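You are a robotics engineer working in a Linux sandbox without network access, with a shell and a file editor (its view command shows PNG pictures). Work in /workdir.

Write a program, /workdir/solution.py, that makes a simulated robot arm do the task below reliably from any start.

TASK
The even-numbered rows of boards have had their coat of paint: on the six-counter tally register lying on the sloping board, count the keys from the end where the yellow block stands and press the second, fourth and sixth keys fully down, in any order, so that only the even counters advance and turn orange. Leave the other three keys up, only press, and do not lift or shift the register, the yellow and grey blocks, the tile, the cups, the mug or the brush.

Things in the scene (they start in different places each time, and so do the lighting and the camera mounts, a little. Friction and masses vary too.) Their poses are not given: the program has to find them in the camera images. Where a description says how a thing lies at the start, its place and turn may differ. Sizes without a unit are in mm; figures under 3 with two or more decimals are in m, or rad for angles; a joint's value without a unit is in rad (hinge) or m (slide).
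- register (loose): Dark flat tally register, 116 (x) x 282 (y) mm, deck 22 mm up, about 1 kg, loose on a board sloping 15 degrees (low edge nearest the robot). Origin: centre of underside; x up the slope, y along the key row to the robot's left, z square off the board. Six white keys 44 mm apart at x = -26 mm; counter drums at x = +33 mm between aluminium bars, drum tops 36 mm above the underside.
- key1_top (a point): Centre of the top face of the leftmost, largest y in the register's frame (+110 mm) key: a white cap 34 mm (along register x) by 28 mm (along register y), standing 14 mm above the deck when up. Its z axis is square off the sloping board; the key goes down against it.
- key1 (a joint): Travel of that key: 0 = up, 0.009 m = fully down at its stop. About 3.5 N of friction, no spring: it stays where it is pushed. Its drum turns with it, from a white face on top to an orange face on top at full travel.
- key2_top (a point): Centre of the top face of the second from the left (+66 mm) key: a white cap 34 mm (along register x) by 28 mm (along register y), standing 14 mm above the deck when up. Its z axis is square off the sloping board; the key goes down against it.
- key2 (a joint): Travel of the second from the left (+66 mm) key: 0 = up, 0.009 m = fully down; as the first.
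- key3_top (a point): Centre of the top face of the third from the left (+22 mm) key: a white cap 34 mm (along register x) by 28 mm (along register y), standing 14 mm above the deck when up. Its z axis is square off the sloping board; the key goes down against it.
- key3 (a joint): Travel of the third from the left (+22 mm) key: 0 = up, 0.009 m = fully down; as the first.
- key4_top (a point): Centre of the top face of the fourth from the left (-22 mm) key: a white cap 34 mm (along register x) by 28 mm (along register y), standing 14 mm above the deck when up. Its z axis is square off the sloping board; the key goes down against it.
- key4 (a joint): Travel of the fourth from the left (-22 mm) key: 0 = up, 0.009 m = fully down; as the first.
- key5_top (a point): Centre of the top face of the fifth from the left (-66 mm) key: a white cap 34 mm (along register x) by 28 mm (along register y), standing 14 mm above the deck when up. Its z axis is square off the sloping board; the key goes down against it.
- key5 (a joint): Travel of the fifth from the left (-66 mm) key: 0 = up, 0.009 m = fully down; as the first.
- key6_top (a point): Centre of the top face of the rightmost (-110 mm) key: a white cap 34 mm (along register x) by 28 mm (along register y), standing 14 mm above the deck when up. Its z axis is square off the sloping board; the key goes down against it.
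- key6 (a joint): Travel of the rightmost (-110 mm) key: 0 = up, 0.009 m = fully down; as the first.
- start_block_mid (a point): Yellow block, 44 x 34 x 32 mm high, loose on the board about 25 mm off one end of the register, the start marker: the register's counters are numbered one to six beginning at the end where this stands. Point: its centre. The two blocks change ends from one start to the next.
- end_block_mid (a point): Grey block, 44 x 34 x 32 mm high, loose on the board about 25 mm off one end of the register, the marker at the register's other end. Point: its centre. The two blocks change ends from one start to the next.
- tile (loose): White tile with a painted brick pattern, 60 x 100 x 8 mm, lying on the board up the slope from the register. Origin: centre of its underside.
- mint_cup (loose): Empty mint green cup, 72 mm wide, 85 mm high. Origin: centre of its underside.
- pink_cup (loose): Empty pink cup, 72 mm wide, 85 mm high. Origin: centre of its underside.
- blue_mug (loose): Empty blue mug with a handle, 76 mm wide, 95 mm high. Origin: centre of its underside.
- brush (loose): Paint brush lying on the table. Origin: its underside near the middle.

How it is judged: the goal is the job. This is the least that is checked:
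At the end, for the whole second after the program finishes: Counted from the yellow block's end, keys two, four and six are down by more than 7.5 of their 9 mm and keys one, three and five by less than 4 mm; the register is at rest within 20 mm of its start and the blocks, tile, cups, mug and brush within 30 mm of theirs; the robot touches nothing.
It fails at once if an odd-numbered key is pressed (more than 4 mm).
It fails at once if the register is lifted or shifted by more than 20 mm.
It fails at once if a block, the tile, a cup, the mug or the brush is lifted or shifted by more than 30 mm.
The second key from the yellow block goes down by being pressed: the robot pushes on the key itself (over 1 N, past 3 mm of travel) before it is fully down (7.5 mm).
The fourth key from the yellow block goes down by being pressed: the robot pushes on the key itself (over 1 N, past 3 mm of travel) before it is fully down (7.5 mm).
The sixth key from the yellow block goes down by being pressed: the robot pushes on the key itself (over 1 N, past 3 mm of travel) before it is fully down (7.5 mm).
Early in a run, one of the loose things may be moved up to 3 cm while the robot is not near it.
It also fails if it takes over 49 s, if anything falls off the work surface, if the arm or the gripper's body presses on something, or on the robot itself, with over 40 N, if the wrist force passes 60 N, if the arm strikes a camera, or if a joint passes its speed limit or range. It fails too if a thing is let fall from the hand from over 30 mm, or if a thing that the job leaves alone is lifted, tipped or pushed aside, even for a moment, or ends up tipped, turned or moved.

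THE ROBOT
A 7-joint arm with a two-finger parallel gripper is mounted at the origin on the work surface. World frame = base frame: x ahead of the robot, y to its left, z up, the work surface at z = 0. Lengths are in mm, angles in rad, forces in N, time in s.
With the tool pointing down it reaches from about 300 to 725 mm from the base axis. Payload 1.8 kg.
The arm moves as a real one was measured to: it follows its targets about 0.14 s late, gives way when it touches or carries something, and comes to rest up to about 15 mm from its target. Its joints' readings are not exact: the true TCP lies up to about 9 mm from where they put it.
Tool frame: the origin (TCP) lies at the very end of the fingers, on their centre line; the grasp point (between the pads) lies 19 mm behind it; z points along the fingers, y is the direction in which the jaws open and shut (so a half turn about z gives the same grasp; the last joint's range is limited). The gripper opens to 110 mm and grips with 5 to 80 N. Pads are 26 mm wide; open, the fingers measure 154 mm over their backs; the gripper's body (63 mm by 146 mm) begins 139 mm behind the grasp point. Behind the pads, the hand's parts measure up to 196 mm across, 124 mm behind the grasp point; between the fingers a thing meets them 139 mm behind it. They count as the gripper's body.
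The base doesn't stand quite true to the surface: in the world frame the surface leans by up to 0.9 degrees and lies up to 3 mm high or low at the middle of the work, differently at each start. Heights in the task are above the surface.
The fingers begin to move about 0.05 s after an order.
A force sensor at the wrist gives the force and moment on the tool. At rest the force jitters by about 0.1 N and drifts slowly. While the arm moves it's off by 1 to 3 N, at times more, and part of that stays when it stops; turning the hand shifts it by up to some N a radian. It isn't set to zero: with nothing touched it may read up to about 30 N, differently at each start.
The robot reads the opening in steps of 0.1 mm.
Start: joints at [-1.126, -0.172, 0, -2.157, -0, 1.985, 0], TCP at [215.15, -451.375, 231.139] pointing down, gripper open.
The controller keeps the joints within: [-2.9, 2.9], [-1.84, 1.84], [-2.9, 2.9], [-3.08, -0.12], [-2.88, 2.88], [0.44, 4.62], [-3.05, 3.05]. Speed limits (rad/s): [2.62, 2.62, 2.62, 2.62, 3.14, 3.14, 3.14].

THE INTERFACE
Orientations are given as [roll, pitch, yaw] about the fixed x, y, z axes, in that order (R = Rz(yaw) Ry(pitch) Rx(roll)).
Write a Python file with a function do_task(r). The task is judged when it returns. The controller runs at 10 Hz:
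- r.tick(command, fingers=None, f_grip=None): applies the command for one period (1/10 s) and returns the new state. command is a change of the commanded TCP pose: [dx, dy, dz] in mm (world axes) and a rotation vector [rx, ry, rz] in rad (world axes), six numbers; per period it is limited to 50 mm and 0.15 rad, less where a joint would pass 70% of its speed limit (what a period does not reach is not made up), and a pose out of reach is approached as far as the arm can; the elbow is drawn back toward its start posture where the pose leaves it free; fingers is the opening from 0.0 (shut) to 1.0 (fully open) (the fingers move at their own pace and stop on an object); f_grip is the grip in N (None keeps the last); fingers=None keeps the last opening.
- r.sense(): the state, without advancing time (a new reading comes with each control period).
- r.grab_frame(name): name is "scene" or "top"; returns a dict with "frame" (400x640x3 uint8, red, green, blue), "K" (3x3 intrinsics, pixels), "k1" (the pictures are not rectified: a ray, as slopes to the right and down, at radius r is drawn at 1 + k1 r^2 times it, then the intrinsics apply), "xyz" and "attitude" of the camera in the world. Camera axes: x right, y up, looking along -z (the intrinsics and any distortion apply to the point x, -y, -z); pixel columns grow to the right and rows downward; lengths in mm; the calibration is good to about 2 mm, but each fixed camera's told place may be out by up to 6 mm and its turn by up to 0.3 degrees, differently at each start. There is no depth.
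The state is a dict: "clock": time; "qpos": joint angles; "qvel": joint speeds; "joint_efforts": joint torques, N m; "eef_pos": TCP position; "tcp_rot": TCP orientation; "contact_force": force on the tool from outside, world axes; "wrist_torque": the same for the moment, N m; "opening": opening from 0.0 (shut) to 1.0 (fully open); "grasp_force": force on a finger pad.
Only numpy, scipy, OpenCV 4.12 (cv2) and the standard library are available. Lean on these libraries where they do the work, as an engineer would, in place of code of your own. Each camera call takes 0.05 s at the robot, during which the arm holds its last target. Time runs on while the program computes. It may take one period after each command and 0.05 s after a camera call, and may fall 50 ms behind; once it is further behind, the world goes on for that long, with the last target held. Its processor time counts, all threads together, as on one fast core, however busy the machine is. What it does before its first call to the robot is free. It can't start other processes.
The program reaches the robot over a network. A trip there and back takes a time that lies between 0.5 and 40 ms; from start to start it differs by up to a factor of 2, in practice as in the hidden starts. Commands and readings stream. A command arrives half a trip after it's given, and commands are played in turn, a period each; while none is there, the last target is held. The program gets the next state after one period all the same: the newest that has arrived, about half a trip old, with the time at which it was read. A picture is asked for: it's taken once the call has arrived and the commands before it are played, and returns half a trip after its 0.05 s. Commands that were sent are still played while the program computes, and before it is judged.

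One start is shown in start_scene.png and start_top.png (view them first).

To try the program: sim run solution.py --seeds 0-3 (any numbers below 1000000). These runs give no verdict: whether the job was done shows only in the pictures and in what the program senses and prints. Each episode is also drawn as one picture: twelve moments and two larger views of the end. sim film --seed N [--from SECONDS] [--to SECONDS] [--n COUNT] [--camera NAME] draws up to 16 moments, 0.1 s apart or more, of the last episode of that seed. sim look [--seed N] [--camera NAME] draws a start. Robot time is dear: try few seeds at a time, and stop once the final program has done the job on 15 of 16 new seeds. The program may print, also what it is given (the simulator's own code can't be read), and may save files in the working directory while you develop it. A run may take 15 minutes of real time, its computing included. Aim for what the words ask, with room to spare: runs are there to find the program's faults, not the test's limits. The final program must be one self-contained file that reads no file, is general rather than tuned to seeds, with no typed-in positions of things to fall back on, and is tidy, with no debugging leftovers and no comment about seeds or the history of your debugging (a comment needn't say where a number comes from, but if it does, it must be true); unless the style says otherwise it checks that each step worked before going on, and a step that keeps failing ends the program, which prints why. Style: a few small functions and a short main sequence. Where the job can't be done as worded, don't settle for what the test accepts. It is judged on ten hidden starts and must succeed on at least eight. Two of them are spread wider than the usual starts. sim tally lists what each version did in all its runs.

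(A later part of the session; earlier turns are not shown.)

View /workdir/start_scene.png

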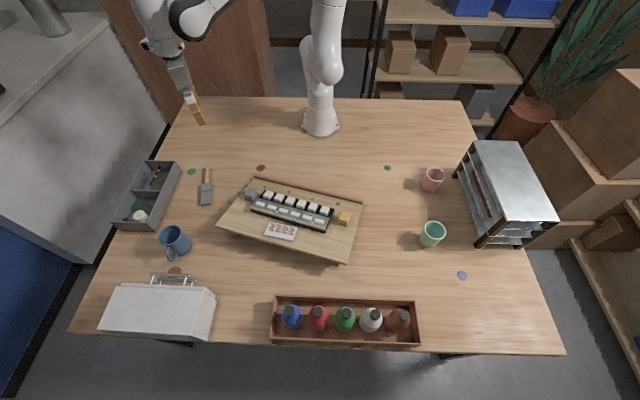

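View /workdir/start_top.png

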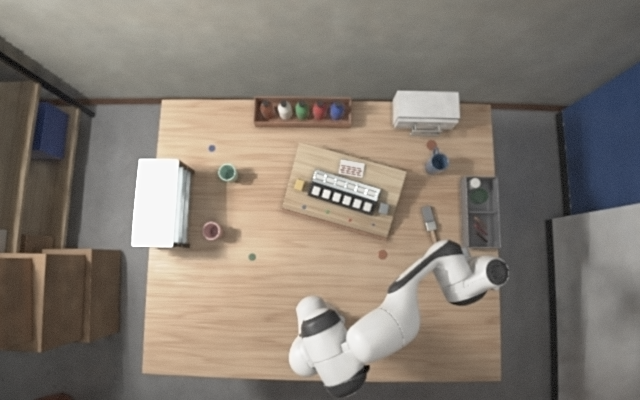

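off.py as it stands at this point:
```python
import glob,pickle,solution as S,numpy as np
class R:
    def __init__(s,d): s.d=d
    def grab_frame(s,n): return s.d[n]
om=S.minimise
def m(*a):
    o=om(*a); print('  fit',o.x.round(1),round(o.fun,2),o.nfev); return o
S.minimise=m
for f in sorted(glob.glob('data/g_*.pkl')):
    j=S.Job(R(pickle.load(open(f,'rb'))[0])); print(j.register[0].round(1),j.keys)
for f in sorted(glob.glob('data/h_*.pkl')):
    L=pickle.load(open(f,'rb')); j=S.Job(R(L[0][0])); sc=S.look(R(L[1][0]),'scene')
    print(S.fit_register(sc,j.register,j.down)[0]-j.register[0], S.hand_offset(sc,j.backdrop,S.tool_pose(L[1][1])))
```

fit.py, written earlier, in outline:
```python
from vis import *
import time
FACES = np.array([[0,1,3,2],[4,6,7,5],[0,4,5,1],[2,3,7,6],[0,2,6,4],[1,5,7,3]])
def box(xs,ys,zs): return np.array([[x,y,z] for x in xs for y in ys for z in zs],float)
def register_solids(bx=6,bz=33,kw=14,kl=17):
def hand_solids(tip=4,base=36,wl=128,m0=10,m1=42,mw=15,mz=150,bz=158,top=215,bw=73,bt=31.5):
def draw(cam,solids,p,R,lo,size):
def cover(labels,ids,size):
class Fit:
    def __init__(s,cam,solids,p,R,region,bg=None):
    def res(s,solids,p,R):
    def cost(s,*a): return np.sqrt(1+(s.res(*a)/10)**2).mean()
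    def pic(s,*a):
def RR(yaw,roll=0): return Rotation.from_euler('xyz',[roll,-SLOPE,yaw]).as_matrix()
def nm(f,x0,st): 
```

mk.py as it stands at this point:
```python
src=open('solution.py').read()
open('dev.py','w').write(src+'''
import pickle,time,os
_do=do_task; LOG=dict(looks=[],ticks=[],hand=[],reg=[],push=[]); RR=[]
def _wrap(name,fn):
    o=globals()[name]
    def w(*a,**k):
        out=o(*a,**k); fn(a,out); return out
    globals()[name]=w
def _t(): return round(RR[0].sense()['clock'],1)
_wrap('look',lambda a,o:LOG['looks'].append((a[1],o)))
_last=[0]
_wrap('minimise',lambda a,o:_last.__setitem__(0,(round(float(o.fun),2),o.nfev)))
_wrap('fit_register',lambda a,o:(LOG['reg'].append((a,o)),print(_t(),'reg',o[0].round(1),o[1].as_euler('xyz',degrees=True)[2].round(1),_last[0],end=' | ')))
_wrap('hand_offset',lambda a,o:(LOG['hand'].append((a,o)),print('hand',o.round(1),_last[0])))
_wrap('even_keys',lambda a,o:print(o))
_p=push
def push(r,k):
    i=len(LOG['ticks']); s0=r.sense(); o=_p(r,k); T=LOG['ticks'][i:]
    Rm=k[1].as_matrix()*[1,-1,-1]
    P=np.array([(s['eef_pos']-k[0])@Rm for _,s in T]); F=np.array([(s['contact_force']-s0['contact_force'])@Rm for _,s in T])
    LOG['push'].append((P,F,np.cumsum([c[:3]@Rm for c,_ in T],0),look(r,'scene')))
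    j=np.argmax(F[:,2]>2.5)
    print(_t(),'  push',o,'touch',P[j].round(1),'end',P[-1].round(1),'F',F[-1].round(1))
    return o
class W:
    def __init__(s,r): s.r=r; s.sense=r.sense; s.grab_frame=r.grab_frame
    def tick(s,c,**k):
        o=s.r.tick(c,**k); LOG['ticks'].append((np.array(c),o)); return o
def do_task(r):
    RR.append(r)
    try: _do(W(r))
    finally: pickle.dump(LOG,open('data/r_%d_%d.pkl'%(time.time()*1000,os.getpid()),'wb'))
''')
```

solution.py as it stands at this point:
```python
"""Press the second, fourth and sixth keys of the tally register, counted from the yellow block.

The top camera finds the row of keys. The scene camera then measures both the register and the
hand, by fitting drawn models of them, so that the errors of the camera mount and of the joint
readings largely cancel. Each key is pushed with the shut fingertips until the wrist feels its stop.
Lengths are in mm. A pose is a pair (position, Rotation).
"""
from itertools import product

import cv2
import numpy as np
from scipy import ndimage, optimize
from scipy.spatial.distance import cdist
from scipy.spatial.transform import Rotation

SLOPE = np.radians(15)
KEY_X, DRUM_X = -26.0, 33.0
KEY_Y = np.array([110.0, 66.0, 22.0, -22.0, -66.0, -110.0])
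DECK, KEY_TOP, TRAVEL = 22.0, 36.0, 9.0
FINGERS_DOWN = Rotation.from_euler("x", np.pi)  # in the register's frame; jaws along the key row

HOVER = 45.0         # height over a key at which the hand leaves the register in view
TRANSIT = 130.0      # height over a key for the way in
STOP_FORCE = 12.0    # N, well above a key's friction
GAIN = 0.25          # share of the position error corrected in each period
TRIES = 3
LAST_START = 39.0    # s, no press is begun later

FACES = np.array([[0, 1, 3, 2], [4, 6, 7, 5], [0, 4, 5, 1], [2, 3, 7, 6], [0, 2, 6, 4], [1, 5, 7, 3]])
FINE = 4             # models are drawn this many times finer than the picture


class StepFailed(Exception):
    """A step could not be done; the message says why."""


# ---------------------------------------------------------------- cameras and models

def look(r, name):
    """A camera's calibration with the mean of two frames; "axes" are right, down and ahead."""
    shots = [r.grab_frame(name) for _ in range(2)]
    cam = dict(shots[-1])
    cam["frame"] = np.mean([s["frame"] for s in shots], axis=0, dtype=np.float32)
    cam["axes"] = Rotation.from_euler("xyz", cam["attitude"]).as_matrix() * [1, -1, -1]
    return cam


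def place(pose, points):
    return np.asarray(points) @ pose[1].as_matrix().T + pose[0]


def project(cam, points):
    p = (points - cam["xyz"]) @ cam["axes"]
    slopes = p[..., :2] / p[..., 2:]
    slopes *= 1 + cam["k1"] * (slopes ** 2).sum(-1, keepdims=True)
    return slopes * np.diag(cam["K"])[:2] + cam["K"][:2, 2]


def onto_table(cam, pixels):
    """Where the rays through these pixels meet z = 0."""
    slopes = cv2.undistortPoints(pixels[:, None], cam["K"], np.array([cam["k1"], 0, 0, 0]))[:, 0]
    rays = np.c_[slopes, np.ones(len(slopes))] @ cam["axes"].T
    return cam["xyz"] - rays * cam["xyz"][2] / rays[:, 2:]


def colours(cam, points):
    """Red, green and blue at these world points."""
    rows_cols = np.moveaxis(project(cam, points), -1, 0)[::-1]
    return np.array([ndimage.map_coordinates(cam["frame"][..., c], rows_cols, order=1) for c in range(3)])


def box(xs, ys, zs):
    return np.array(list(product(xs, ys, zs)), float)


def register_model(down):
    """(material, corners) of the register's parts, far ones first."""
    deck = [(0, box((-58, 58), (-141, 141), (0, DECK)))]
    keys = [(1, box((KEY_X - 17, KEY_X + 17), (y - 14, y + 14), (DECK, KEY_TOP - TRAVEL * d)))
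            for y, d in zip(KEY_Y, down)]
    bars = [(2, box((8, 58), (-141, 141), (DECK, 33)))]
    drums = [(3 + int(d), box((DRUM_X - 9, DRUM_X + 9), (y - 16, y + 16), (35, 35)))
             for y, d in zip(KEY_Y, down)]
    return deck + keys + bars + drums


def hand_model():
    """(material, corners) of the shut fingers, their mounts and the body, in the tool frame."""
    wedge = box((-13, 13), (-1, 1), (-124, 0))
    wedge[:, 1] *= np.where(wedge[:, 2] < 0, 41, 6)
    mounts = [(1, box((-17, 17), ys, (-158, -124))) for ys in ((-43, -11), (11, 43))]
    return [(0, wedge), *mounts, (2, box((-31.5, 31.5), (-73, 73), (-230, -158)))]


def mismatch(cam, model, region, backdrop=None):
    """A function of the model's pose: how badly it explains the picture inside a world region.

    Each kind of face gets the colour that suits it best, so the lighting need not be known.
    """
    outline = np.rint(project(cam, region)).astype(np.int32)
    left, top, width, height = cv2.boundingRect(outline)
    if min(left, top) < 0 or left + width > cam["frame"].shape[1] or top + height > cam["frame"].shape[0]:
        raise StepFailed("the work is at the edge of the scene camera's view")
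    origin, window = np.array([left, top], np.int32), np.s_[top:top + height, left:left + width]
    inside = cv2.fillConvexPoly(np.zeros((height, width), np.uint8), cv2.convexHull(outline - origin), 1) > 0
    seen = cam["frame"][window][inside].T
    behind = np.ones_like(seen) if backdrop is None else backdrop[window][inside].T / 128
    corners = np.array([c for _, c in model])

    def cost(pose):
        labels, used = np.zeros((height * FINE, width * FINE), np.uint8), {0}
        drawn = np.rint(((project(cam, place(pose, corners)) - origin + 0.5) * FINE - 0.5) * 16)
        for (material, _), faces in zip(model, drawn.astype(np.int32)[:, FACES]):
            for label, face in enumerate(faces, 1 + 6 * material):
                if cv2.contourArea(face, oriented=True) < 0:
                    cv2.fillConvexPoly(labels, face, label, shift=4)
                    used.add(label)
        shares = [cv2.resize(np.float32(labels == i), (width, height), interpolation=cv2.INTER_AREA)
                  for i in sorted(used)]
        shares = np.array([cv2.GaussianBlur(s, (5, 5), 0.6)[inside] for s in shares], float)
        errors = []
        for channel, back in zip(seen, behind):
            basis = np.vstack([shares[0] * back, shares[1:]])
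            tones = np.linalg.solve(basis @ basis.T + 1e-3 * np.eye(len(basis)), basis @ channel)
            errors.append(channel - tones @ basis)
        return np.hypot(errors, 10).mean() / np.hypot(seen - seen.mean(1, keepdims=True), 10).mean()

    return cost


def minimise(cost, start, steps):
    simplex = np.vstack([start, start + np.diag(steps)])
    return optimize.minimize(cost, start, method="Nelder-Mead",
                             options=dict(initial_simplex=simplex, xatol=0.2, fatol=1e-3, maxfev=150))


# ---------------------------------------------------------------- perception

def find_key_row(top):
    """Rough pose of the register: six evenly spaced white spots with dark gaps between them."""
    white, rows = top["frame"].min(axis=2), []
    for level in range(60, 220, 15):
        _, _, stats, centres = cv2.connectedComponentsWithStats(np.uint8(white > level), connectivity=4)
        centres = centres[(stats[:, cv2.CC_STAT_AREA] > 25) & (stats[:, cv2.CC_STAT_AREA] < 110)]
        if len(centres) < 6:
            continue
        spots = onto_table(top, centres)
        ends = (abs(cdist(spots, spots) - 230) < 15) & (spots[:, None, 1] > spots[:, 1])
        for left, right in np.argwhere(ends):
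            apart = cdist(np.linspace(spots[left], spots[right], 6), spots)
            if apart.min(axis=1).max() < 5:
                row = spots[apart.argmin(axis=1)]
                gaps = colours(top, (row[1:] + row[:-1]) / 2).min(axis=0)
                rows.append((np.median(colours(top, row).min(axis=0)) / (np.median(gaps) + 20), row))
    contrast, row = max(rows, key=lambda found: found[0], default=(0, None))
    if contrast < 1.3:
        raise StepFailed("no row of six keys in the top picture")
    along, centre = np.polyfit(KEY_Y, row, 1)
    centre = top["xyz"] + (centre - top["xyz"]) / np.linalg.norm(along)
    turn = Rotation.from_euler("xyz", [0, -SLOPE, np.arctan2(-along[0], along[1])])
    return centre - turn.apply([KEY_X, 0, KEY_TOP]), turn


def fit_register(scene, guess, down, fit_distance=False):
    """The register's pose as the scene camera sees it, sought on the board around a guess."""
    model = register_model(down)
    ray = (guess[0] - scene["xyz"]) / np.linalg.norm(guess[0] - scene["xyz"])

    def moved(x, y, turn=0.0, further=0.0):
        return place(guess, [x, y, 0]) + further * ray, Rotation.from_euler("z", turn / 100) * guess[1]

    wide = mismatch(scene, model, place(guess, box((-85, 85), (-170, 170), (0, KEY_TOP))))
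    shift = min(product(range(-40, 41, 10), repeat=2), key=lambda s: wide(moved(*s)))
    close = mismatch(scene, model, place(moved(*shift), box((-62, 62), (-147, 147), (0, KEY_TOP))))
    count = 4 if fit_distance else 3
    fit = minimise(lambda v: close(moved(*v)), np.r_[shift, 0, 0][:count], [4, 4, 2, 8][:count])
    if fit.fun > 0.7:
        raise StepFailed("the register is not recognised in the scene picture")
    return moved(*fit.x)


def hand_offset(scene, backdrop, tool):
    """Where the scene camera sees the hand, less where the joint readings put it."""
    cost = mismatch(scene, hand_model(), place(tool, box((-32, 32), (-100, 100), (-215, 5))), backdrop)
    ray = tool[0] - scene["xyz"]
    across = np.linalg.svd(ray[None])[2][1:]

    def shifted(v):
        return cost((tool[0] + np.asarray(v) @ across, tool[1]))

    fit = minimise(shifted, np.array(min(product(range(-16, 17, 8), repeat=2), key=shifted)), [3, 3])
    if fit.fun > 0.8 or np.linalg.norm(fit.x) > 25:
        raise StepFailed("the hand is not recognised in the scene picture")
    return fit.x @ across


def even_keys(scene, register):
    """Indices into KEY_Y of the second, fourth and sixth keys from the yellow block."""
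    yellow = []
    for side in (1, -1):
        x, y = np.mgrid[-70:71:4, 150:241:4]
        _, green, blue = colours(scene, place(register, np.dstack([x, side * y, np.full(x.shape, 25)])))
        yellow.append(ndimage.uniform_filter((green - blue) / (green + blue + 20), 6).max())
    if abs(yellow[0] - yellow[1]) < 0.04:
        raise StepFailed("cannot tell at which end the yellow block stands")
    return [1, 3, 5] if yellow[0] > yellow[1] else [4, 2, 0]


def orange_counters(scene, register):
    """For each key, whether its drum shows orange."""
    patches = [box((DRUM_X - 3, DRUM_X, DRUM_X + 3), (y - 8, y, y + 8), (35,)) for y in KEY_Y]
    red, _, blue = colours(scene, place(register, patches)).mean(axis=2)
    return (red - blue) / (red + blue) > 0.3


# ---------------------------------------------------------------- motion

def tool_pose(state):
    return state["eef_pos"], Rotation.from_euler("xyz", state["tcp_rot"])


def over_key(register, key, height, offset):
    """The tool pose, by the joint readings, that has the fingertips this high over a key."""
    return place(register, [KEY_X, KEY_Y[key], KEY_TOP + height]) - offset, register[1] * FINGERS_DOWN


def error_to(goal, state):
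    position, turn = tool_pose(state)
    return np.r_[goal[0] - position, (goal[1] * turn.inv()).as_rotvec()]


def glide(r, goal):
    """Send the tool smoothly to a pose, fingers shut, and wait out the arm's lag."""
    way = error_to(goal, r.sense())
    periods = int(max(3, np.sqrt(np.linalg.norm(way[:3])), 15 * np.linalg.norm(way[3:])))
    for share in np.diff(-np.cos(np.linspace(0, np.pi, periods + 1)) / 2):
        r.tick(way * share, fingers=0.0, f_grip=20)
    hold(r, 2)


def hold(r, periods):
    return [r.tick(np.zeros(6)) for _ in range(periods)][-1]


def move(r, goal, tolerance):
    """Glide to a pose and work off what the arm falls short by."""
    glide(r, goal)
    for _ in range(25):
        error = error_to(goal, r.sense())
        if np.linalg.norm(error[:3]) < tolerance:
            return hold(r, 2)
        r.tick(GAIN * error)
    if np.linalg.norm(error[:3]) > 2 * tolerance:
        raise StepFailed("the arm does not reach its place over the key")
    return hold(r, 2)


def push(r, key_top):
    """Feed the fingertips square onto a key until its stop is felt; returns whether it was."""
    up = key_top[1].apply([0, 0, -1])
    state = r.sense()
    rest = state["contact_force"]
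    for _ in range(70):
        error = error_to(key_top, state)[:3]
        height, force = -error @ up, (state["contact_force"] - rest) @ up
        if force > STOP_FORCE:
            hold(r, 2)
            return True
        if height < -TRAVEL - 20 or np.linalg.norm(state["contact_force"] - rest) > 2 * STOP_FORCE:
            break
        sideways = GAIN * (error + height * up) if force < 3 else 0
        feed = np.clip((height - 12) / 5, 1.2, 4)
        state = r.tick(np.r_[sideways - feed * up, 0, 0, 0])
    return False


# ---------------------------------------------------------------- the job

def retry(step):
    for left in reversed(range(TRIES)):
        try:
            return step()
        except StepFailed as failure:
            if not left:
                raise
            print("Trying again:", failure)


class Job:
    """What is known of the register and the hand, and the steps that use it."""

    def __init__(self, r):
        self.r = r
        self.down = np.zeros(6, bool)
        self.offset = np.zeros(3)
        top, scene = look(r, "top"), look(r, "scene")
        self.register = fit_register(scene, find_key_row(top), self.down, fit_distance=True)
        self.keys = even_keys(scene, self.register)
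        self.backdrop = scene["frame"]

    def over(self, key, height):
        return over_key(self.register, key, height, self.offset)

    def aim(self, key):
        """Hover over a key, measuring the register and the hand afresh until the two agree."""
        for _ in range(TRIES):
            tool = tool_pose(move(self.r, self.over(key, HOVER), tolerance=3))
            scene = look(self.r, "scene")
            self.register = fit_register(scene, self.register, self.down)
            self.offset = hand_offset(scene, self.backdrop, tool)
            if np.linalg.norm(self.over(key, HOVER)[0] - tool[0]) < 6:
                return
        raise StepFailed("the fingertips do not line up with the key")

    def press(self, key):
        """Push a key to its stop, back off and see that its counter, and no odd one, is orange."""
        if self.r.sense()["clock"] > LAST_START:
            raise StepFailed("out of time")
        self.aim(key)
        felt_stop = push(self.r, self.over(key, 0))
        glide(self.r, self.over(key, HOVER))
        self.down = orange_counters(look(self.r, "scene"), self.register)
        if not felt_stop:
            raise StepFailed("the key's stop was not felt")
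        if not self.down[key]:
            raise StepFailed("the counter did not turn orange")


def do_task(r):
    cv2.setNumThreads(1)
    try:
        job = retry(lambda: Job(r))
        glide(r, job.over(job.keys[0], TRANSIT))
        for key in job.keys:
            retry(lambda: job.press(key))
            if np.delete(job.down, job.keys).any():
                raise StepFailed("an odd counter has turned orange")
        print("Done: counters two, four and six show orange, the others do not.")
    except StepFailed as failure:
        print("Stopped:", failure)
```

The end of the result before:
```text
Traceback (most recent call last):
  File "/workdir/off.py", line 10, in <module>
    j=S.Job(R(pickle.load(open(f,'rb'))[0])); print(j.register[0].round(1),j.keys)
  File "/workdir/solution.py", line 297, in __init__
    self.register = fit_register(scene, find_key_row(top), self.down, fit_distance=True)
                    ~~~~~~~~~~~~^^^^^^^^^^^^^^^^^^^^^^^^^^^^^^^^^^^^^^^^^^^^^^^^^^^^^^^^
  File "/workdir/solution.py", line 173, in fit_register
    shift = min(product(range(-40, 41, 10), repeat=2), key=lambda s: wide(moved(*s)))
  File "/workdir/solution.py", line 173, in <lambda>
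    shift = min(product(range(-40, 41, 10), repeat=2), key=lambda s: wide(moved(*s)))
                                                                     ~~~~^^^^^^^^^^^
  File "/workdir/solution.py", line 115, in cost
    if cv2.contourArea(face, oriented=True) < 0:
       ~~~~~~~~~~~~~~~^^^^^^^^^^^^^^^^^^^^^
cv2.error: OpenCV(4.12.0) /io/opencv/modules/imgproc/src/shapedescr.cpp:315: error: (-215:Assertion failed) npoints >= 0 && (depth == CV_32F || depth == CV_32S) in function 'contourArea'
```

```bash
cd /workdir; sed -i 's/drawn.astype(np.int32)\[:, FACES\]/drawn[:, FACES].astype(np.int32, order="C")/' solution.py; python3 mk.py; python3 off.py
```

```text
  fit [-12.2   1.9   1.1   4.5] 0.45 67
[551.3  48.9  43.3] [4, 2, 0]
  fit [-1.1  4.8  0.8  4.7] 0.48 88
[536.2 -13.4  40.1] [4, 2, 0]
  fit [  1.  -11.3   0.3   4.8] 0.51 57
[587.3 153.3  38.8] [1, 3, 5]
  fit [-13.6  -7.8   0.5  -3.8] 0.42 74
[518.2 -16.7  52.6] [4, 2, 0]
  fit [-15.6  -4.7   2.2 -18.3] 0.45 100
[497.9 -62.3  41.1] [4, 2, 0]
  fit [-13.7  -1.1   0.9 -21.4] 0.44 111
[555.9 -34.9  53.6] [1, 3, 5]
  fit [-11.5  -7.1   0.8  -2.2] 0.4 77
  fit [0. 0. 0.] 0.45 38
  fit [-0.7 11.7] 0.43 27
[0. 0. 0.] [-9.58883349 -1.01507334  6.74394591]
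  fit [  4.6 -12.2   0.2   9.5] 0.51 78
  fit [0. 0. 0.] 0.53 47
  fit [-4.4 -5.7] 0.65 24
[0. 0. 0.] [ 4.11358964 -4.7492149  -3.49917135]
```

```bash
cd /workdir; sim run dev.py --seeds 0-2; cat > pp.py <<'E'
import pickle,glob,sys,numpy as np
np.set_printoptions(suppress=True,linewidth=200)
L=pickle.load(open(sorted(glob.glob('data/r_*'))[-1],'rb'))
P,F,C,_=L['push'][0]; print(np.c_[P,F,C].round(1))
E
python3 pp.py
```

```text
seed 0: ran (24.58 s, 1.06 s of it while the program computed)
  peaks (forces smoothed over 0.04 s; joint_speed as a share of its limit): {'wrist_N': 14.26, 'joint_speed': 0.22}
  printed:
    0.4 reg [521.6 -16.6  58.4] -22.4 (0.41, 62) | [4, 2, 0]
    4.9 reg [521.6 -16.6  58.4] -22.4 (0.41, 44) | hand [-9.5 -0.9  7.2] (0.43, 22)
    6.4 reg [521.6 -16.6  58.4] -22.4 (0.41, 39) | hand [-9.2 -0.8  6.8] (0.43, 27)
    10.3   push True touch [0.8 0.1 6.5] end [ 1.   0.2 -3. ] F [-4.6 -0.6 13.6]
    Trying again: the counter did not turn orange
    12.2 reg [521.6 -16.6  58.4] -22.4 (0.45, 46) | hand [-9.4 -1.2  7. ] (0.45, 19)
    16.2   push True touch [ 0.   0.6 -2.3] end [ 0.3  0.5 -2.8] F [-5.1  1.  13.4]
    Trying again: the counter did not turn orange
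    18.4 reg [521.6 -16.6  58.4] -22.4 (0.46, 39) | hand [-8.3 -0.5  6.1] (0.45, 25)
    22.4   push True touch [ 0.3 -0.4 -3.3] end [ 0.6 -0.5 -3.8] F [-5.6  1.1 13. ]
    Stopped: the counter did not turn orange
seed 1: ran (26.87 s, 1.04 s of it while the program computed)
  peaks (forces smoothed over 0.04 s; joint_speed as a share of its limit): {'wrist_N': 13.73, 'joint_speed': 0.29}
  printed:
    0.4 reg [587.7 153.3  39.6] 7.7 (0.51, 67) | [1, 3, 5]
    4.8 reg [587.7 153.3  39.6] 7.7 (0.54, 41) | hand [ 3.6 -5.7 -3.9] (0.68, 27)
    6.9 reg [587.7 153.3  39.6] 7.8 (0.54, 37) | hand [ 3.8 -6.  -4.2] (0.69, 26)
    11.4   push True touch [0.7 0.3 6.8] end [ 0.7  0.4 -3.1] F [-3.9 -0.7 13.3]
    Trying again: the counter did not turn orange
    13.7 reg [587.7 153.3  39.6] 7.8 (0.57, 44) | hand [ 3.9 -6.1 -4.3] (0.7, 27)
    18.0   push True touch [ 0.1 -0.  -2.4] end [ 0.3  0.  -3.1] F [-4.2 -0.9 13. ]
    Trying again: the counter did not turn orange
    20.3 reg [587.7 153.3  39.6] 7.8 (0.57, 36) | hand [ 3.7 -6.  -4.1] (0.7, 22)
    24.7   push True touch [ 0.1  0.1 -2.1] end [ 0.2  0.  -2.9] F [-4.3 -0.2 13.1]
    Stopped: the counter did not turn orange
seed 2: ran (21.88 s, 0.75 s of it while the program computed)
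  peaks (forces smoothed over 0.04 s; joint_speed as a share of its limit): {'wrist_N': 13.93, 'joint_speed': 0.23}
  printed:
    0.4 reg [549.6  48.7  40.1] -7.7 (0.45, 80) | [4, 2, 0]
    4.3 reg [549.6  48.7  40.1] -7.7 (0.45, 41) | hand [-0.4  3.7  0. ] (0.45, 29)
    8.0   push True touch [-0.   0.  10.6] end [0.3 0.2 0.8] F [-4.5  0.1 13.2]
    Trying again: the counter did not turn orange
    9.9 reg [549.4  49.4  40. ] -7.6 (0.46, 44) | hand [-0.1  3.4 -0.2] (0.43, 25)
    13.7   push True touch [0.2 0.4 1.4] end [0.4 0.4 0.6] F [-4.2 -0.7 12.7]
    Trying again: the counter did not turn orange
    15.9 reg [549.4  49.4  40. ] -7.6 (0.47, 47) | hand [-0.   3.5 -0.2] (0.43, 27)
    19.7   push True touch [0.2 0.  1.3] end [ 0.5 -0.1  0.6] F [-4.6  0.6 12.9]
    Stopped: the counter did not turn orange
seed 0 drawn, picture: /workdir/pics/film_11_0.png
seed 1 drawn, picture: /workdir/pics/film_11_1.png
seed 2 drawn, picture: /workdir/pics/film_11_2.png
3 run
[[  2.2  -0.   44.8  -0.3   0.6   0.4  -0.6  -0.   -4. ]
 [  1.1  -1.   44.   -0.1   0.3  -0.2  -1.1  -0.   -8. ]
 [ -1.1  -2.4  42.6  -0.6  -0.6   0.2  -1.4   0.2 -12. ]
 [ -3.1  -3.6  41.1  -0.4  -0.3  -0.1  -1.1   0.8 -16. ]
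 [ -4.2  -4.2  39.6  -0.6  -0.2   0.4  -0.4   1.7 -20. ]
 [ -4.5  -4.   37.4  -0.9  -0.1  -0.1   0.7   2.7 -24. ]
 [ -4.4  -3.4  34.1   0.   -0.2   0.6   1.8   3.8 -28. ]
 [ -4.8  -2.7  29.9  -0.6   0.2   1.5   2.9   4.6 -32. ]
 [ -5.4  -2.2  25.3  -0.9  -0.4   0.6   4.1   5.3 -35.6]
 [ -6.1  -1.7  21.   -0.4   0.5   0.7   5.5   5.8 -38.2]
 [ -6.1  -1.4  17.5  -0.3   0.1   0.1   7.    6.3 -40. ]
 [ -5.1  -1.   15.3  -0.4   0.3  -0.7   8.5   6.6 -41.2]
 [ -3.5  -0.6  13.9  -0.9  -0.3   0.    9.8   6.9 -42.4]
 [ -1.7  -0.2  13.   -0.1  -0.1   0.5  10.6   7.  -43.6]
 [ -0.4   0.1  12.1  -0.6   0.    0.3  11.1   7.1 -44.8]
 [  0.5   0.2  11.   -0.3   0.2  -0.2  11.2   7.1 -46. ]
 [  0.8   0.3   9.7  -0.5  -0.1  -0.1  11.    7.  -47.2]
 [  0.7   0.3   8.4  -0.4  -0.4   0.1  10.9   6.9 -48.4]
 [  0.5   0.2   7.1  -1.    0.1   0.5  10.7   6.9 -49.6]
 [  0.7   0.3   6.8  -1.4  -0.4   2.9  10.5   6.8 -50.8]
 [  0.7   0.3   6.8  -1.4  -0.4   3.2  10.4   6.7 -52. ]
 [  0.7   0.3   6.7  -1.3  -0.3   3.4  10.4   6.7 -53.2]
 [  0.7   0.3   6.6  -1.5  -0.1   3.4  10.4   6.7 -54.4]
 [  0.7   0.3   6.   -1.6  -0.    3.6  10.4   6.7 -55.6]
 [  0.6   0.3   5.1  -1.5  -0.2   3.8  10.4   6.7 -56.8]
 [  0.6   0.3   4.   -1.4  -0.1   4.   10.4   6.7 -58. ]
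 [  0.6   0.3   2.8  -1.   -0.3   3.9  10.4   6.7 -59.2]
 [  0.6   0.3   1.6  -0.9  -0.3   4.   10.4   6.7 -60.4]
 [  0.6   0.3   0.4  -1.5  -0.2   3.6  10.4   6.7 -61.6]
 [  0.5   0.3  -0.7  -1.2   0.1   3.4  10.4   6.7 -62.8]
 [  0.5   0.3  -1.9  -1.   -0.5   3.8  10.4   6.7 -64. ]
 [  0.7   0.4  -2.6  -2.2  -0.7   7.4  10.4   6.7 -65.2]
 [  0.7   0.4  -2.6  -2.6  -0.8   7.4  10.4   6.7 -66.4]
 [  0.7   0.4  -2.6  -2.6  -0.5   7.4  10.4   6.7 -67.6]
 [  0.7   0.4  -2.7  -2.5  -0.8   8.1  10.4   6.7 -68.8]
 [  0.7   0.4  -2.7  -2.3  -0.3   8.4  10.4   6.7 -70. ]
 [  0.7   0.4  -2.8  -3.   -0.6   9.5  10.4   6.7 -71.2]
 [  0.7   0.4  -2.8  -3.1  -0.5  10.2  10.4   6.7 -72.4]
 [  0.7   0.4  -2.9  -3.3  -0.6  11.   10.4   6.7 -73.6]
 [  0.7   0.4  -3.   -3.6  -0.7  12.   10.4   6.7 -74.8]
 [  0.7   0.4  -3.   -3.8  -0.8  12.8  10.4   6.7 -76. ]
 [  0.7   0.4  -3.   -3.8  -0.7  13.4  10.4   6.7 -76. ]
 [  0.7   0.4  -3.1  -3.9  -0.7  13.3  10.4   6.7 -76. ]]
```

```bash
cd /workdir; cat > v3.py <<'E'
import pickle,glob,sys,numpy as np,cv2,solution as S
from fit import sheet
ims=[]
for f in sorted(glob.glob('data/r_*'))[-int(sys.argv[1]):]:
    L=pickle.load(open(f,'rb')); reg=L['reg'][-1][1]
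    for c in (L['push'][0][3],L['looks'][-1][1]):
        u,v=S.project(c,reg[0]).astype(int)
        im=cv2.resize(c['frame'][v-45:v+20,u-55:u+55,::-1].astype(np.uint8),None,fx=8,fy=8,interpolation=cv2.INTER_CUBIC)
        for y in S.KEY_Y:
          for p in ([33,y,35],[-26,y,36]):
            cv2.circle(im,tuple(((S.project(c,S.place(reg,p))-[u-55,v-45]+.5)*8).astype(int)),2,(255,0,0),-1)
        ims.append(im)
    print(S.colours(c,S.place(reg,[[33,y,35] for y in S.KEY_Y])).T.round().tolist())
sheet(ims,'a.png',2)
E
python3 v3.py 3
```

View /workdir/a.png

View /workdir/pics/film_11_0.png

```text
[[203.0, 199.0, 198.0], [211.0, 207.0, 205.0], [202.0, 198.0, 197.0], [200.0, 196.0, 194.0], [166.0, 128.0, 110.0], [193.0, 189.0, 188.0]]
[[202.0, 199.0, 197.0], [197.0, 195.0, 194.0], [198.0, 196.0, 195.0], [197.0, 194.0, 193.0], [167.0, 132.0, 115.0], [190.0, 186.0, 184.0]]
[[175.0, 175.0, 168.0], [173.0, 131.0, 110.0], [174.0, 173.0, 167.0], [167.0, 167.0, 161.0], [183.0, 184.0, 178.0], [175.0, 176.0, 171.0]]
```

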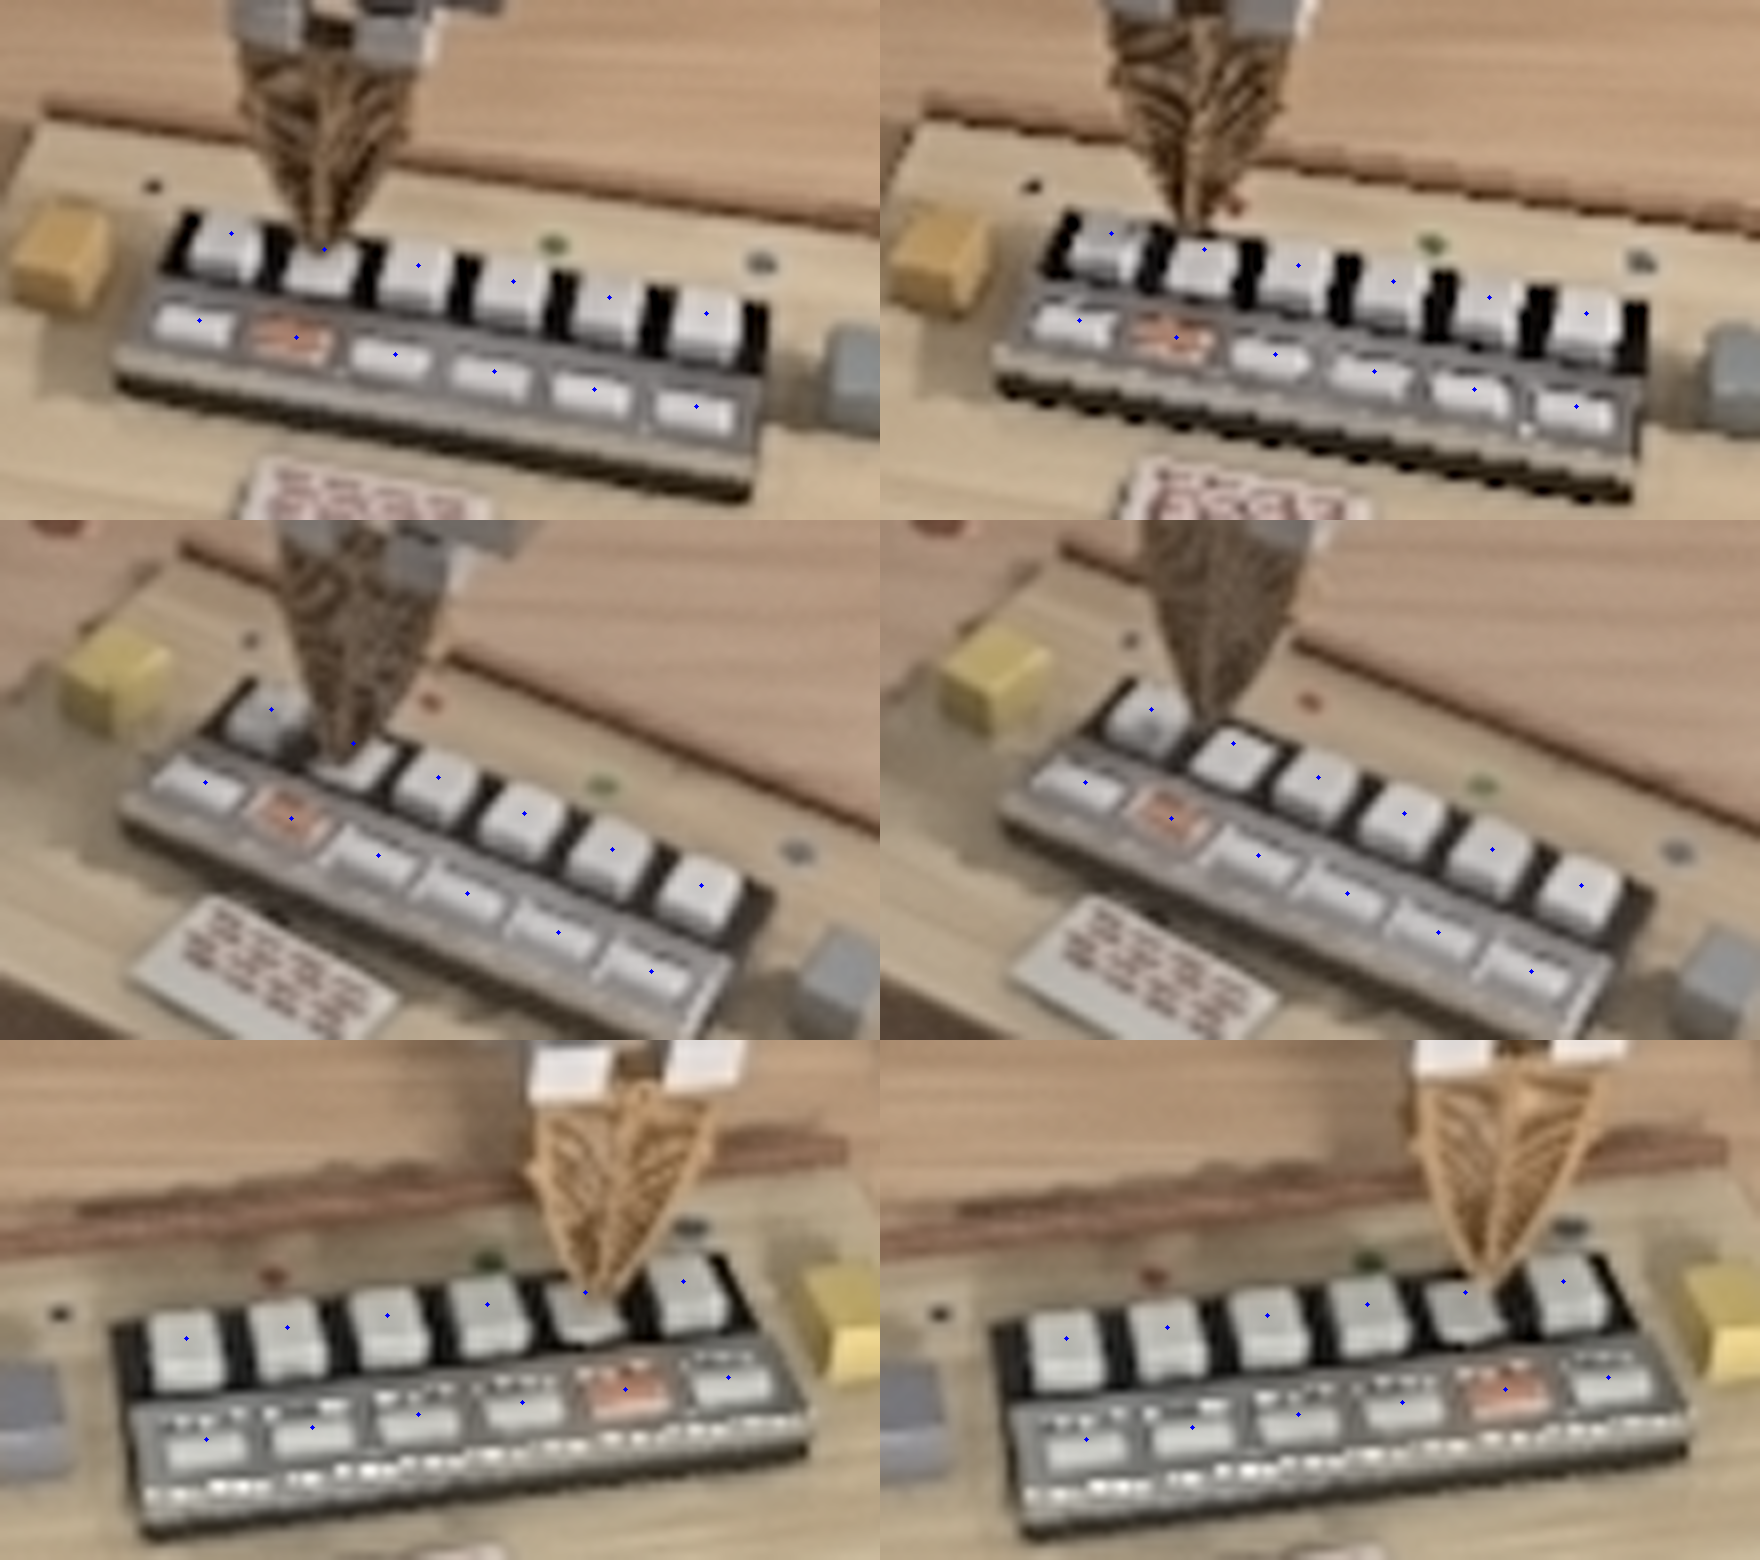

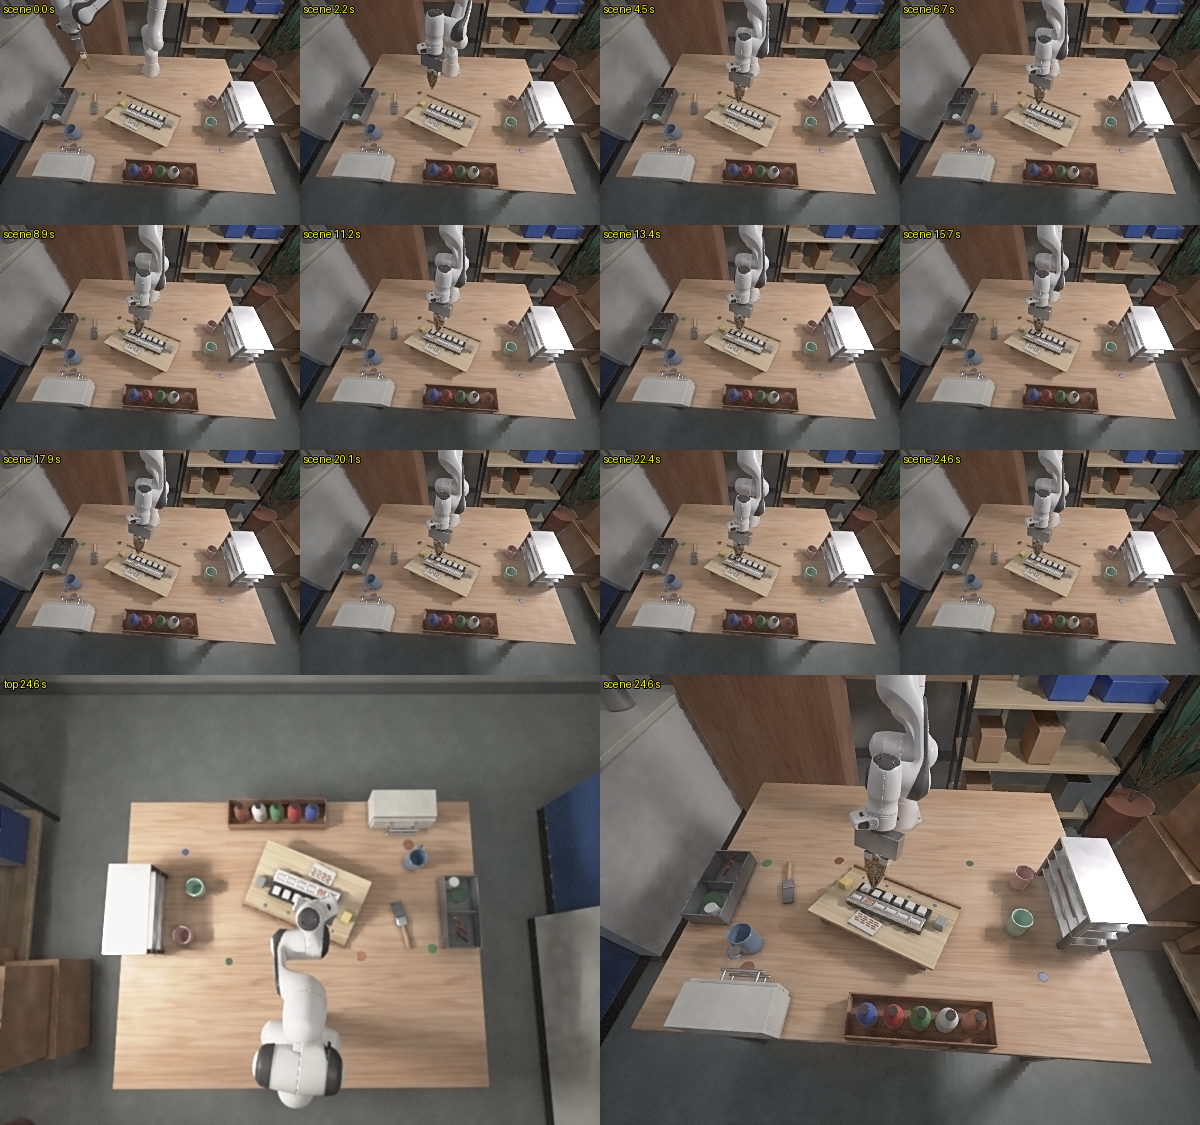

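```bash
cd /workdir; python3 - <<'E'
s=open('solution.py').read()
s=s.replace("""    return (red - blue) / (red + blue) > 0.3
""","""    warmth = (red - blue) / (red + blue)
    return warmth - warmth.min() > 0.08
""")
a=s.index("def glide"); b=s.index("def hold")
s=s[:a]+'''def glide(r, way):
    """Change the commanded pose smoothly by this much, fingers shut, and wait out the arm's lag."""
    periods = int(max(3, np.sqrt(np.linalg.norm(way[:3])), 15 * np.linalg.norm(way[3:])))
    for share in np.diff(-np.cos(np.linspace(0, np.pi, periods + 1)) / 2):
        r.tick(way * share, fingers=0.0, f_grip=20)
    hold(r, 2)


'''+s[b:]
s=s.replace("    glide(r, goal)\n","    glide(r, error_to(goal, r.sense()))\n")
a=s.index("def push"); b=s.index("# ---------------------------------------------------------------- the job")
s=s[:a]+'''def push(r, key_top):
    """Feed the fingertips square onto a key and back out; returns whether its stop was felt."""
    up = key_top[1].apply([0, 0, -1])
    state = r.sense()
    rest, fed = state["contact_force"], np.zeros(6)
    for _ in range(70):
        error, load = error_to(key_top, state)[:3], state["contact_force"] - rest
        height, force = -error @ up, load @ up
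        if force > STOP_FORCE or height < -TRAVEL - 20 or np.linalg.norm(load) > 2 * STOP_FORCE:
            break
        sideways = GAIN * (error + height * up) if force < 2.5 else 0
        command = np.r_[sideways - np.clip((height - 14) / 5, 1.4, 4) * up, 0, 0, 0]
        fed += command
        state = r.tick(command)
    hold(r, 2)
    glide(r, -fed)
    return force > STOP_FORCE


'''+s[b:]
s=s.replace("        glide(self.r, self.over(key, HOVER))\n","")
s=s.replace("glide(r, job.over(job.keys[0], TRANSIT))","glide(r, error_to(job.over(job.keys[0], TRANSIT), r.sense()))")
open('solution.py','w').write(s)
s=open('mk.py').read()
s=s.replace(",look(r,'scene')))",",k))").replace("j=np.argmax(F[:,2]>2.5)","j=np.argmax(F[:,2]>2.5); e=np.argmax(F[:,2])").replace("P[-1].round(1),'F',F[-1].round(1)","P[e].round(1),'F',F[e].round(1),'back',P[-1].round(1)")
open('mk.py','w').write(s)
E
python3 mk.py; sim run dev.py --seeds 3-8
```

```text
seed 3: ran (25.32 s, 0.8 s of it while the program computed)
  peaks (forces smoothed over 0.04 s; joint_speed as a share of its limit): {'wrist_N': 14.8, 'joint_speed': 0.2}
  printed:
    0.4 reg [536.  -13.2  39.5] 21.8 (0.48, 78) | [4, 2, 0]
    5.6 reg [536.1 -13.2  39.5] 21.9 (0.49, 59) | hand [ 0.9 -0.4 -0.5] (0.49, 24)
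    10.4   push True touch [ 0.2 -0.2  6.8] end [ 0.5 -0.2 -2.7] F [-4.7  2.  12.9] back [ 7.1  0.3 47.3]
    12.4 reg [536.1 -13.2  39.5] 21.9 (0.49, 70) | hand [ 1.5 -1.4 -1. ] (0.52, 28)
    17.1   push True touch [-0.1 -0.   6.2] end [ 0.3 -0.1 -3.3] F [-4.1  2.1 13.4] back [ 5.9  1.6 45.8]
    19.3 reg [536.1 -13.2  39.5] 21.9 (0.49, 82) | hand [ 1.3 -1.8 -1.1] (0.54, 33)
    23.9   push True touch [0.1 0.1 6. ] end [ 0.5  0.1 -3.3] F [-4.6  1.2 14.3] back [ 4.   4.9 48.2]
    Done: counters two, four and six show orange, the others do not.
seed 4: ran (25.26 s, 0.74 s of it while the program computed)
  peaks (forces smoothed over 0.04 s; joint_speed as a share of its limit): {'wrist_N': 14.06, 'joint_speed': 0.24}
  printed:
    0.3 reg [553.9 -35.2  50.5] 2.0 (0.46, 71) | [1, 3, 5]
    5.4 reg [553.9 -35.2  50.5] 2.0 (0.47, 37) | hand [-4.6 -1.4  3.3] (0.43, 27)
    10.1   push True touch [0.1 0.1 8.7] end [ 0.3  0.1 -0.9] F [-4.7  0.3 13.6] back [ 3.6 -5.2 48.6]
    12.4 reg [553.9 -35.2  50.5] 2.0 (0.48, 44) | hand [-3.8  0.4  2.6] (0.44, 32)
    16.9   push True touch [ 0.5 -0.   7.8] end [ 0.7 -0.1 -1.9] F [-4.3 -0.  13.4] back [ 9.9  3.9 37.6]
    19.2 reg [553.9 -35.2  50.5] 2.0 (0.48, 41) | hand [-4.1  2.1  2.3] (0.47, 25)
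    23.9   push True touch [ 0.5 -0.1  7.6] end [ 0.6 -0.2 -2. ] F [-4.1  1.2 13.5] back [10.   1.8 38.8]
    Done: counters two, four and six show orange, the others do not.
seed 5: ran (24.37 s, 0.84 s of it while the program computed)
  peaks (forces smoothed over 0.04 s; joint_speed as a share of its limit): {'wrist_N': 14.68, 'joint_speed': 0.21}
  printed:
    0.4 reg [498.3 -62.2  41.6] -0.8 (0.45, 87) | [4, 2, 0]
    4.6 reg [498.2 -62.2  41.6] -0.9 (0.46, 46) | hand [ 0.4 -0.9 -0.1] (0.51, 22)
    9.3   push True touch [ 0.1 -0.1  4.3] end [ 0.4 -0.1 -5.1] F [-4.3  1.3 12.9] back [12.8  5.2 40.3]
    11.5 reg [498.2 -62.2  41.6] -0.9 (0.45, 40) | hand [-0.  -2.7  0.2] (0.49, 27)
    16.2   push True touch [0.2 0.  5.9] end [ 0.5  0.2 -3.4] F [-5.2  0.6 14.2] back [ 1.8 -3.  48.9]
    18.7 reg [498.2 -62.2  41.6] -0.9 (0.46, 39) | hand [ 0.6 -4.4 -0.7] (0.49, 36)
    23.0   push True touch [-0.4 -0.1  6.8] end [-0.1  0.1 -2.9] F [-4.1  0.2 12.6] back [10.5 -2.8 37.4]
    Done: counters two, four and six show orange, the others do not.
seed 6: ran (24.63 s, 0.62 s of it while the program computed)
  peaks (forces smoothed over 0.04 s; joint_speed as a share of its limit): {'wrist_N': 13.47, 'joint_speed': 0.24}
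  printed:
    0.3 reg [501.1  38.3  51.9] -0.3 (0.4, 57) | [4, 2, 0]
    5.2 reg [501.   38.4  51.9] -0.3 (0.44, 42) | hand [-1.6 -2.   1.4] (0.37, 22)
    9.6   push True touch [-0.7 -0.   8.1] end [-0.5 -0.  -1.1] F [-4.1  0.5 12.8] back [ 6.7 -2.7 49.1]
    12.6 reg [501.1  38.9  52. ] -0.3 (0.46, 41) | hand [-1.7 -2.7  1.2] (0.36, 31)
    16.8   push True touch [ 0.1 -0.   8.5] end [ 0.2  0.  -0.9] F [-4.2  0.1 12.7] back [ 9.6 -1.9 37.5]
    19.0 reg [501.3  38.4  52. ] -0.6 (0.46, 36) | hand [-2.1 -4.8  0.9] (0.34, 34)
    23.2   push True touch [0.7 0.2 8.9] end [ 0.8  0.3 -0.6] F [-4.2 -0.8 12.9] back [ 6.4  2.  38.6]
    Done: counters two, four and six show orange, the others do not.
seed 7: ran (23.82 s, 0.49 s of it while the program computed)
  peaks (forces smoothed over 0.04 s; joint_speed as a share of its limit): {'wrist_N': 14.04, 'joint_speed': 0.28}
  printed:
    0.3 reg [556.7  82.7  47.6] 8.1 (0.46, 71) | [1, 3, 5]
    4.5 reg [556.7  82.7  47.6] 8.1 (0.46, 39) | hand [-2.2 -2.6  1. ] (0.44, 35)
    9.1   push True touch [-0.6 -0.2  7.2] end [-0.4 -0.  -2.4] F [-3.8  0.  13.4] back [ 9.4 -3.5 42.3]
    11.1 reg [556.7  82.5  47.6] 8.1 (0.46, 39) | hand [-5.1 -2.7  3.3] (0.44, 29)
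    15.9   push True touch [ 0.8 -0.1  9.8] end [ 1.1 -0.   0. ] F [-4.1 -0.2 13.5] back [ 0.7  5.3 51.9]
    18.1 reg [556.7  82.5  47.6] 8.2 (0.47, 40) | hand [-5.6  0.2  3.6] (0.44, 34)
    22.4   push True touch [ 0.5 -0.1  9.7] end [ 0.8 -0.1 -0.1] F [-4.   0.5 13.3] back [11.8  4.2 37.3]
    Done: counters two, four and six show orange, the others do not.
seed 8: ran (24.63 s, 0.71 s of it while the program computed)
  peaks (forces smoothed over 0.04 s; joint_speed as a share of its limit): {'wrist_N': 13.74, 'joint_speed': 0.26}
  printed:
    0.3 reg [596.3 208.2  42.1] 2.1 (0.4, 74) | [4, 2, 0]
    4.5 reg [596.4 208.3  42.1] 2.2 (0.44, 33) | hand [ 0.8 -5.7 -1.3] (0.42, 28)
    5.5 reg [596.4 208.3  42.1] 2.2 (0.44, 38) | hand [ 1.6 -6.8 -2. ] (0.42, 25)
    9.9   push True touch [-0.4 -0.2 11. ] end [-0.3 -0.   1.4] F [-3.8 -0.4 13.1] back [11.3 -2.  40.5]
    12.0 reg [596.5 208.2  42.1] 2.2 (0.45, 35) | hand [ 0.8 -8.3 -2.7] (0.41, 24)
    16.5   push True touch [ 0.8  0.4 11.1] end [0.8 0.5 1.4] F [-3.3 -1.  13.2] back [ 9.2  0.8 38.1]
    18.7 reg [596.5 208.2  42.1] 2.2 (0.46, 41) | hand [ 2.1 -8.7 -4.8] (0.42, 21)
    23.2   push True touch [0.7 0.3 9.4] end [ 0.7  0.4 -0.2] F [-3.1 -1.3 12.8] back [11.1  1.9 36.9]
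    Done: counters two, four and six show orange, the others do not.
seed 3 drawn, picture: /workdir/pics/film_17_3.png
seed 4 drawn, picture: /workdir/pics/film_17_4.png
seed 5 drawn, picture: /workdir/pics/film_17_5.png
seed 6 drawn, picture: /workdir/pics/film_17_6.png
seed 7 drawn, picture: /workdir/pics/film_17_7.png
seed 8 drawn, picture: /workdir/pics/film_17_8.png
6 run
```

```bash
cd /workdir; cat > off2.py <<'E'
import pickle,glob,sys,numpy as np,solution as S
from multiprocessing import Pool
np.set_printoptions(suppress=True,linewidth=200)
def one(f):
    L=pickle.load(open(f,'rb')); out=[]
    for (P,F,C,k) in L['push']:
        if isinstance(k,dict): continue
        touch=P[np.argmax(F[:,2]),2]+9.5; up=k[1].apply([0,0,-1])
        (sc,bg,tool),off=min(L['hand'][::-1],key=lambda h:round(np.linalg.norm(np.cross(h[0][2][0]-k[0],up))/30))
        cost=S.mismatch(sc,S.hand_model(),S.place(tool,S.box((-32,32),(-100,100),(-215,5))),bg)
        ray=tool[0]-sc['xyz']; B=np.linalg.svd(ray[None])[2]; B[0]=ray/np.linalg.norm(ray)
        o=S.minimise(lambda v:cost((tool[0]+v@B,tool[1])),B@off,[10,3,3])
        new=o.x@B
        out.append([touch,touch+(new-off)@up,o.x[0],*k[1].inv().apply(new-off),o.fun])
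    return out
if __name__=='__main__':
    A=np.array(sum(Pool(4).map(one,sorted(glob.glob('data/r_*'))),[])); print(A.round(1)); print(A.mean(0),A.std(0))
E
OMP_NUM_THREADS=1 python3 off2.py
```

```text
[[  8.4  -2.   18.1 -14.8   0.7  10.4   0.4]
 [  8.6  -1.4  17.1 -13.9  -0.4  10.    0.4]
 [  8.9   7.4   3.1  -2.6  -0.4   1.6   0.3]
 [  4.4  -1.8  11.6  -9.7   1.5   6.3   0.5]
 [  6.1  -2.   16.3 -14.3   0.8   8.1   0.5]
 [  6.6  -7.2  27.  -23.5  -0.8  13.8   0.5]
 [  8.6  -0.3  16.7 -14.3   0.6   8.9   0.4]
 [  7.6   2.1   9.9  -8.2   0.8   5.6   0.4]
 [  7.5   2.3   9.4  -7.4   2.4   5.2   0.5]
 [  6.8   2.5   7.5  -6.2  -0.7   4.3   0.5]
 [  6.2  -5.4  20.9 -17.1  -3.8  11.6   0.5]
 [  6.2 -14.7  37.8 -29.8 -10.9  20.8   0.5]
 [  7.1  -0.   12.6 -10.3  -2.3   7.1   0.4]
 [  9.5   0.3  14.2 -10.6  -1.4   9.2   0.4]
 [  9.4  -2.7  18.9 -14.5   0.   12.1   0.4]
 [ 10.9   4.3  10.7  -8.2  -2.2   6.6   0.4]
 [ 10.9   3.6  11.2  -7.8  -3.3   7.3   0.4]
 [  9.3  -8.5  34.9 -27.1 -13.8  17.8   0.4]]
[  7.94406692  -1.31090437  16.53920858 -13.36172755  -1.83383714   9.25497129   0.44191043] [1.70641961 5.05471993 8.78713345 7.06103644 4.05466551 4.60416738 0.0542272 ]
```

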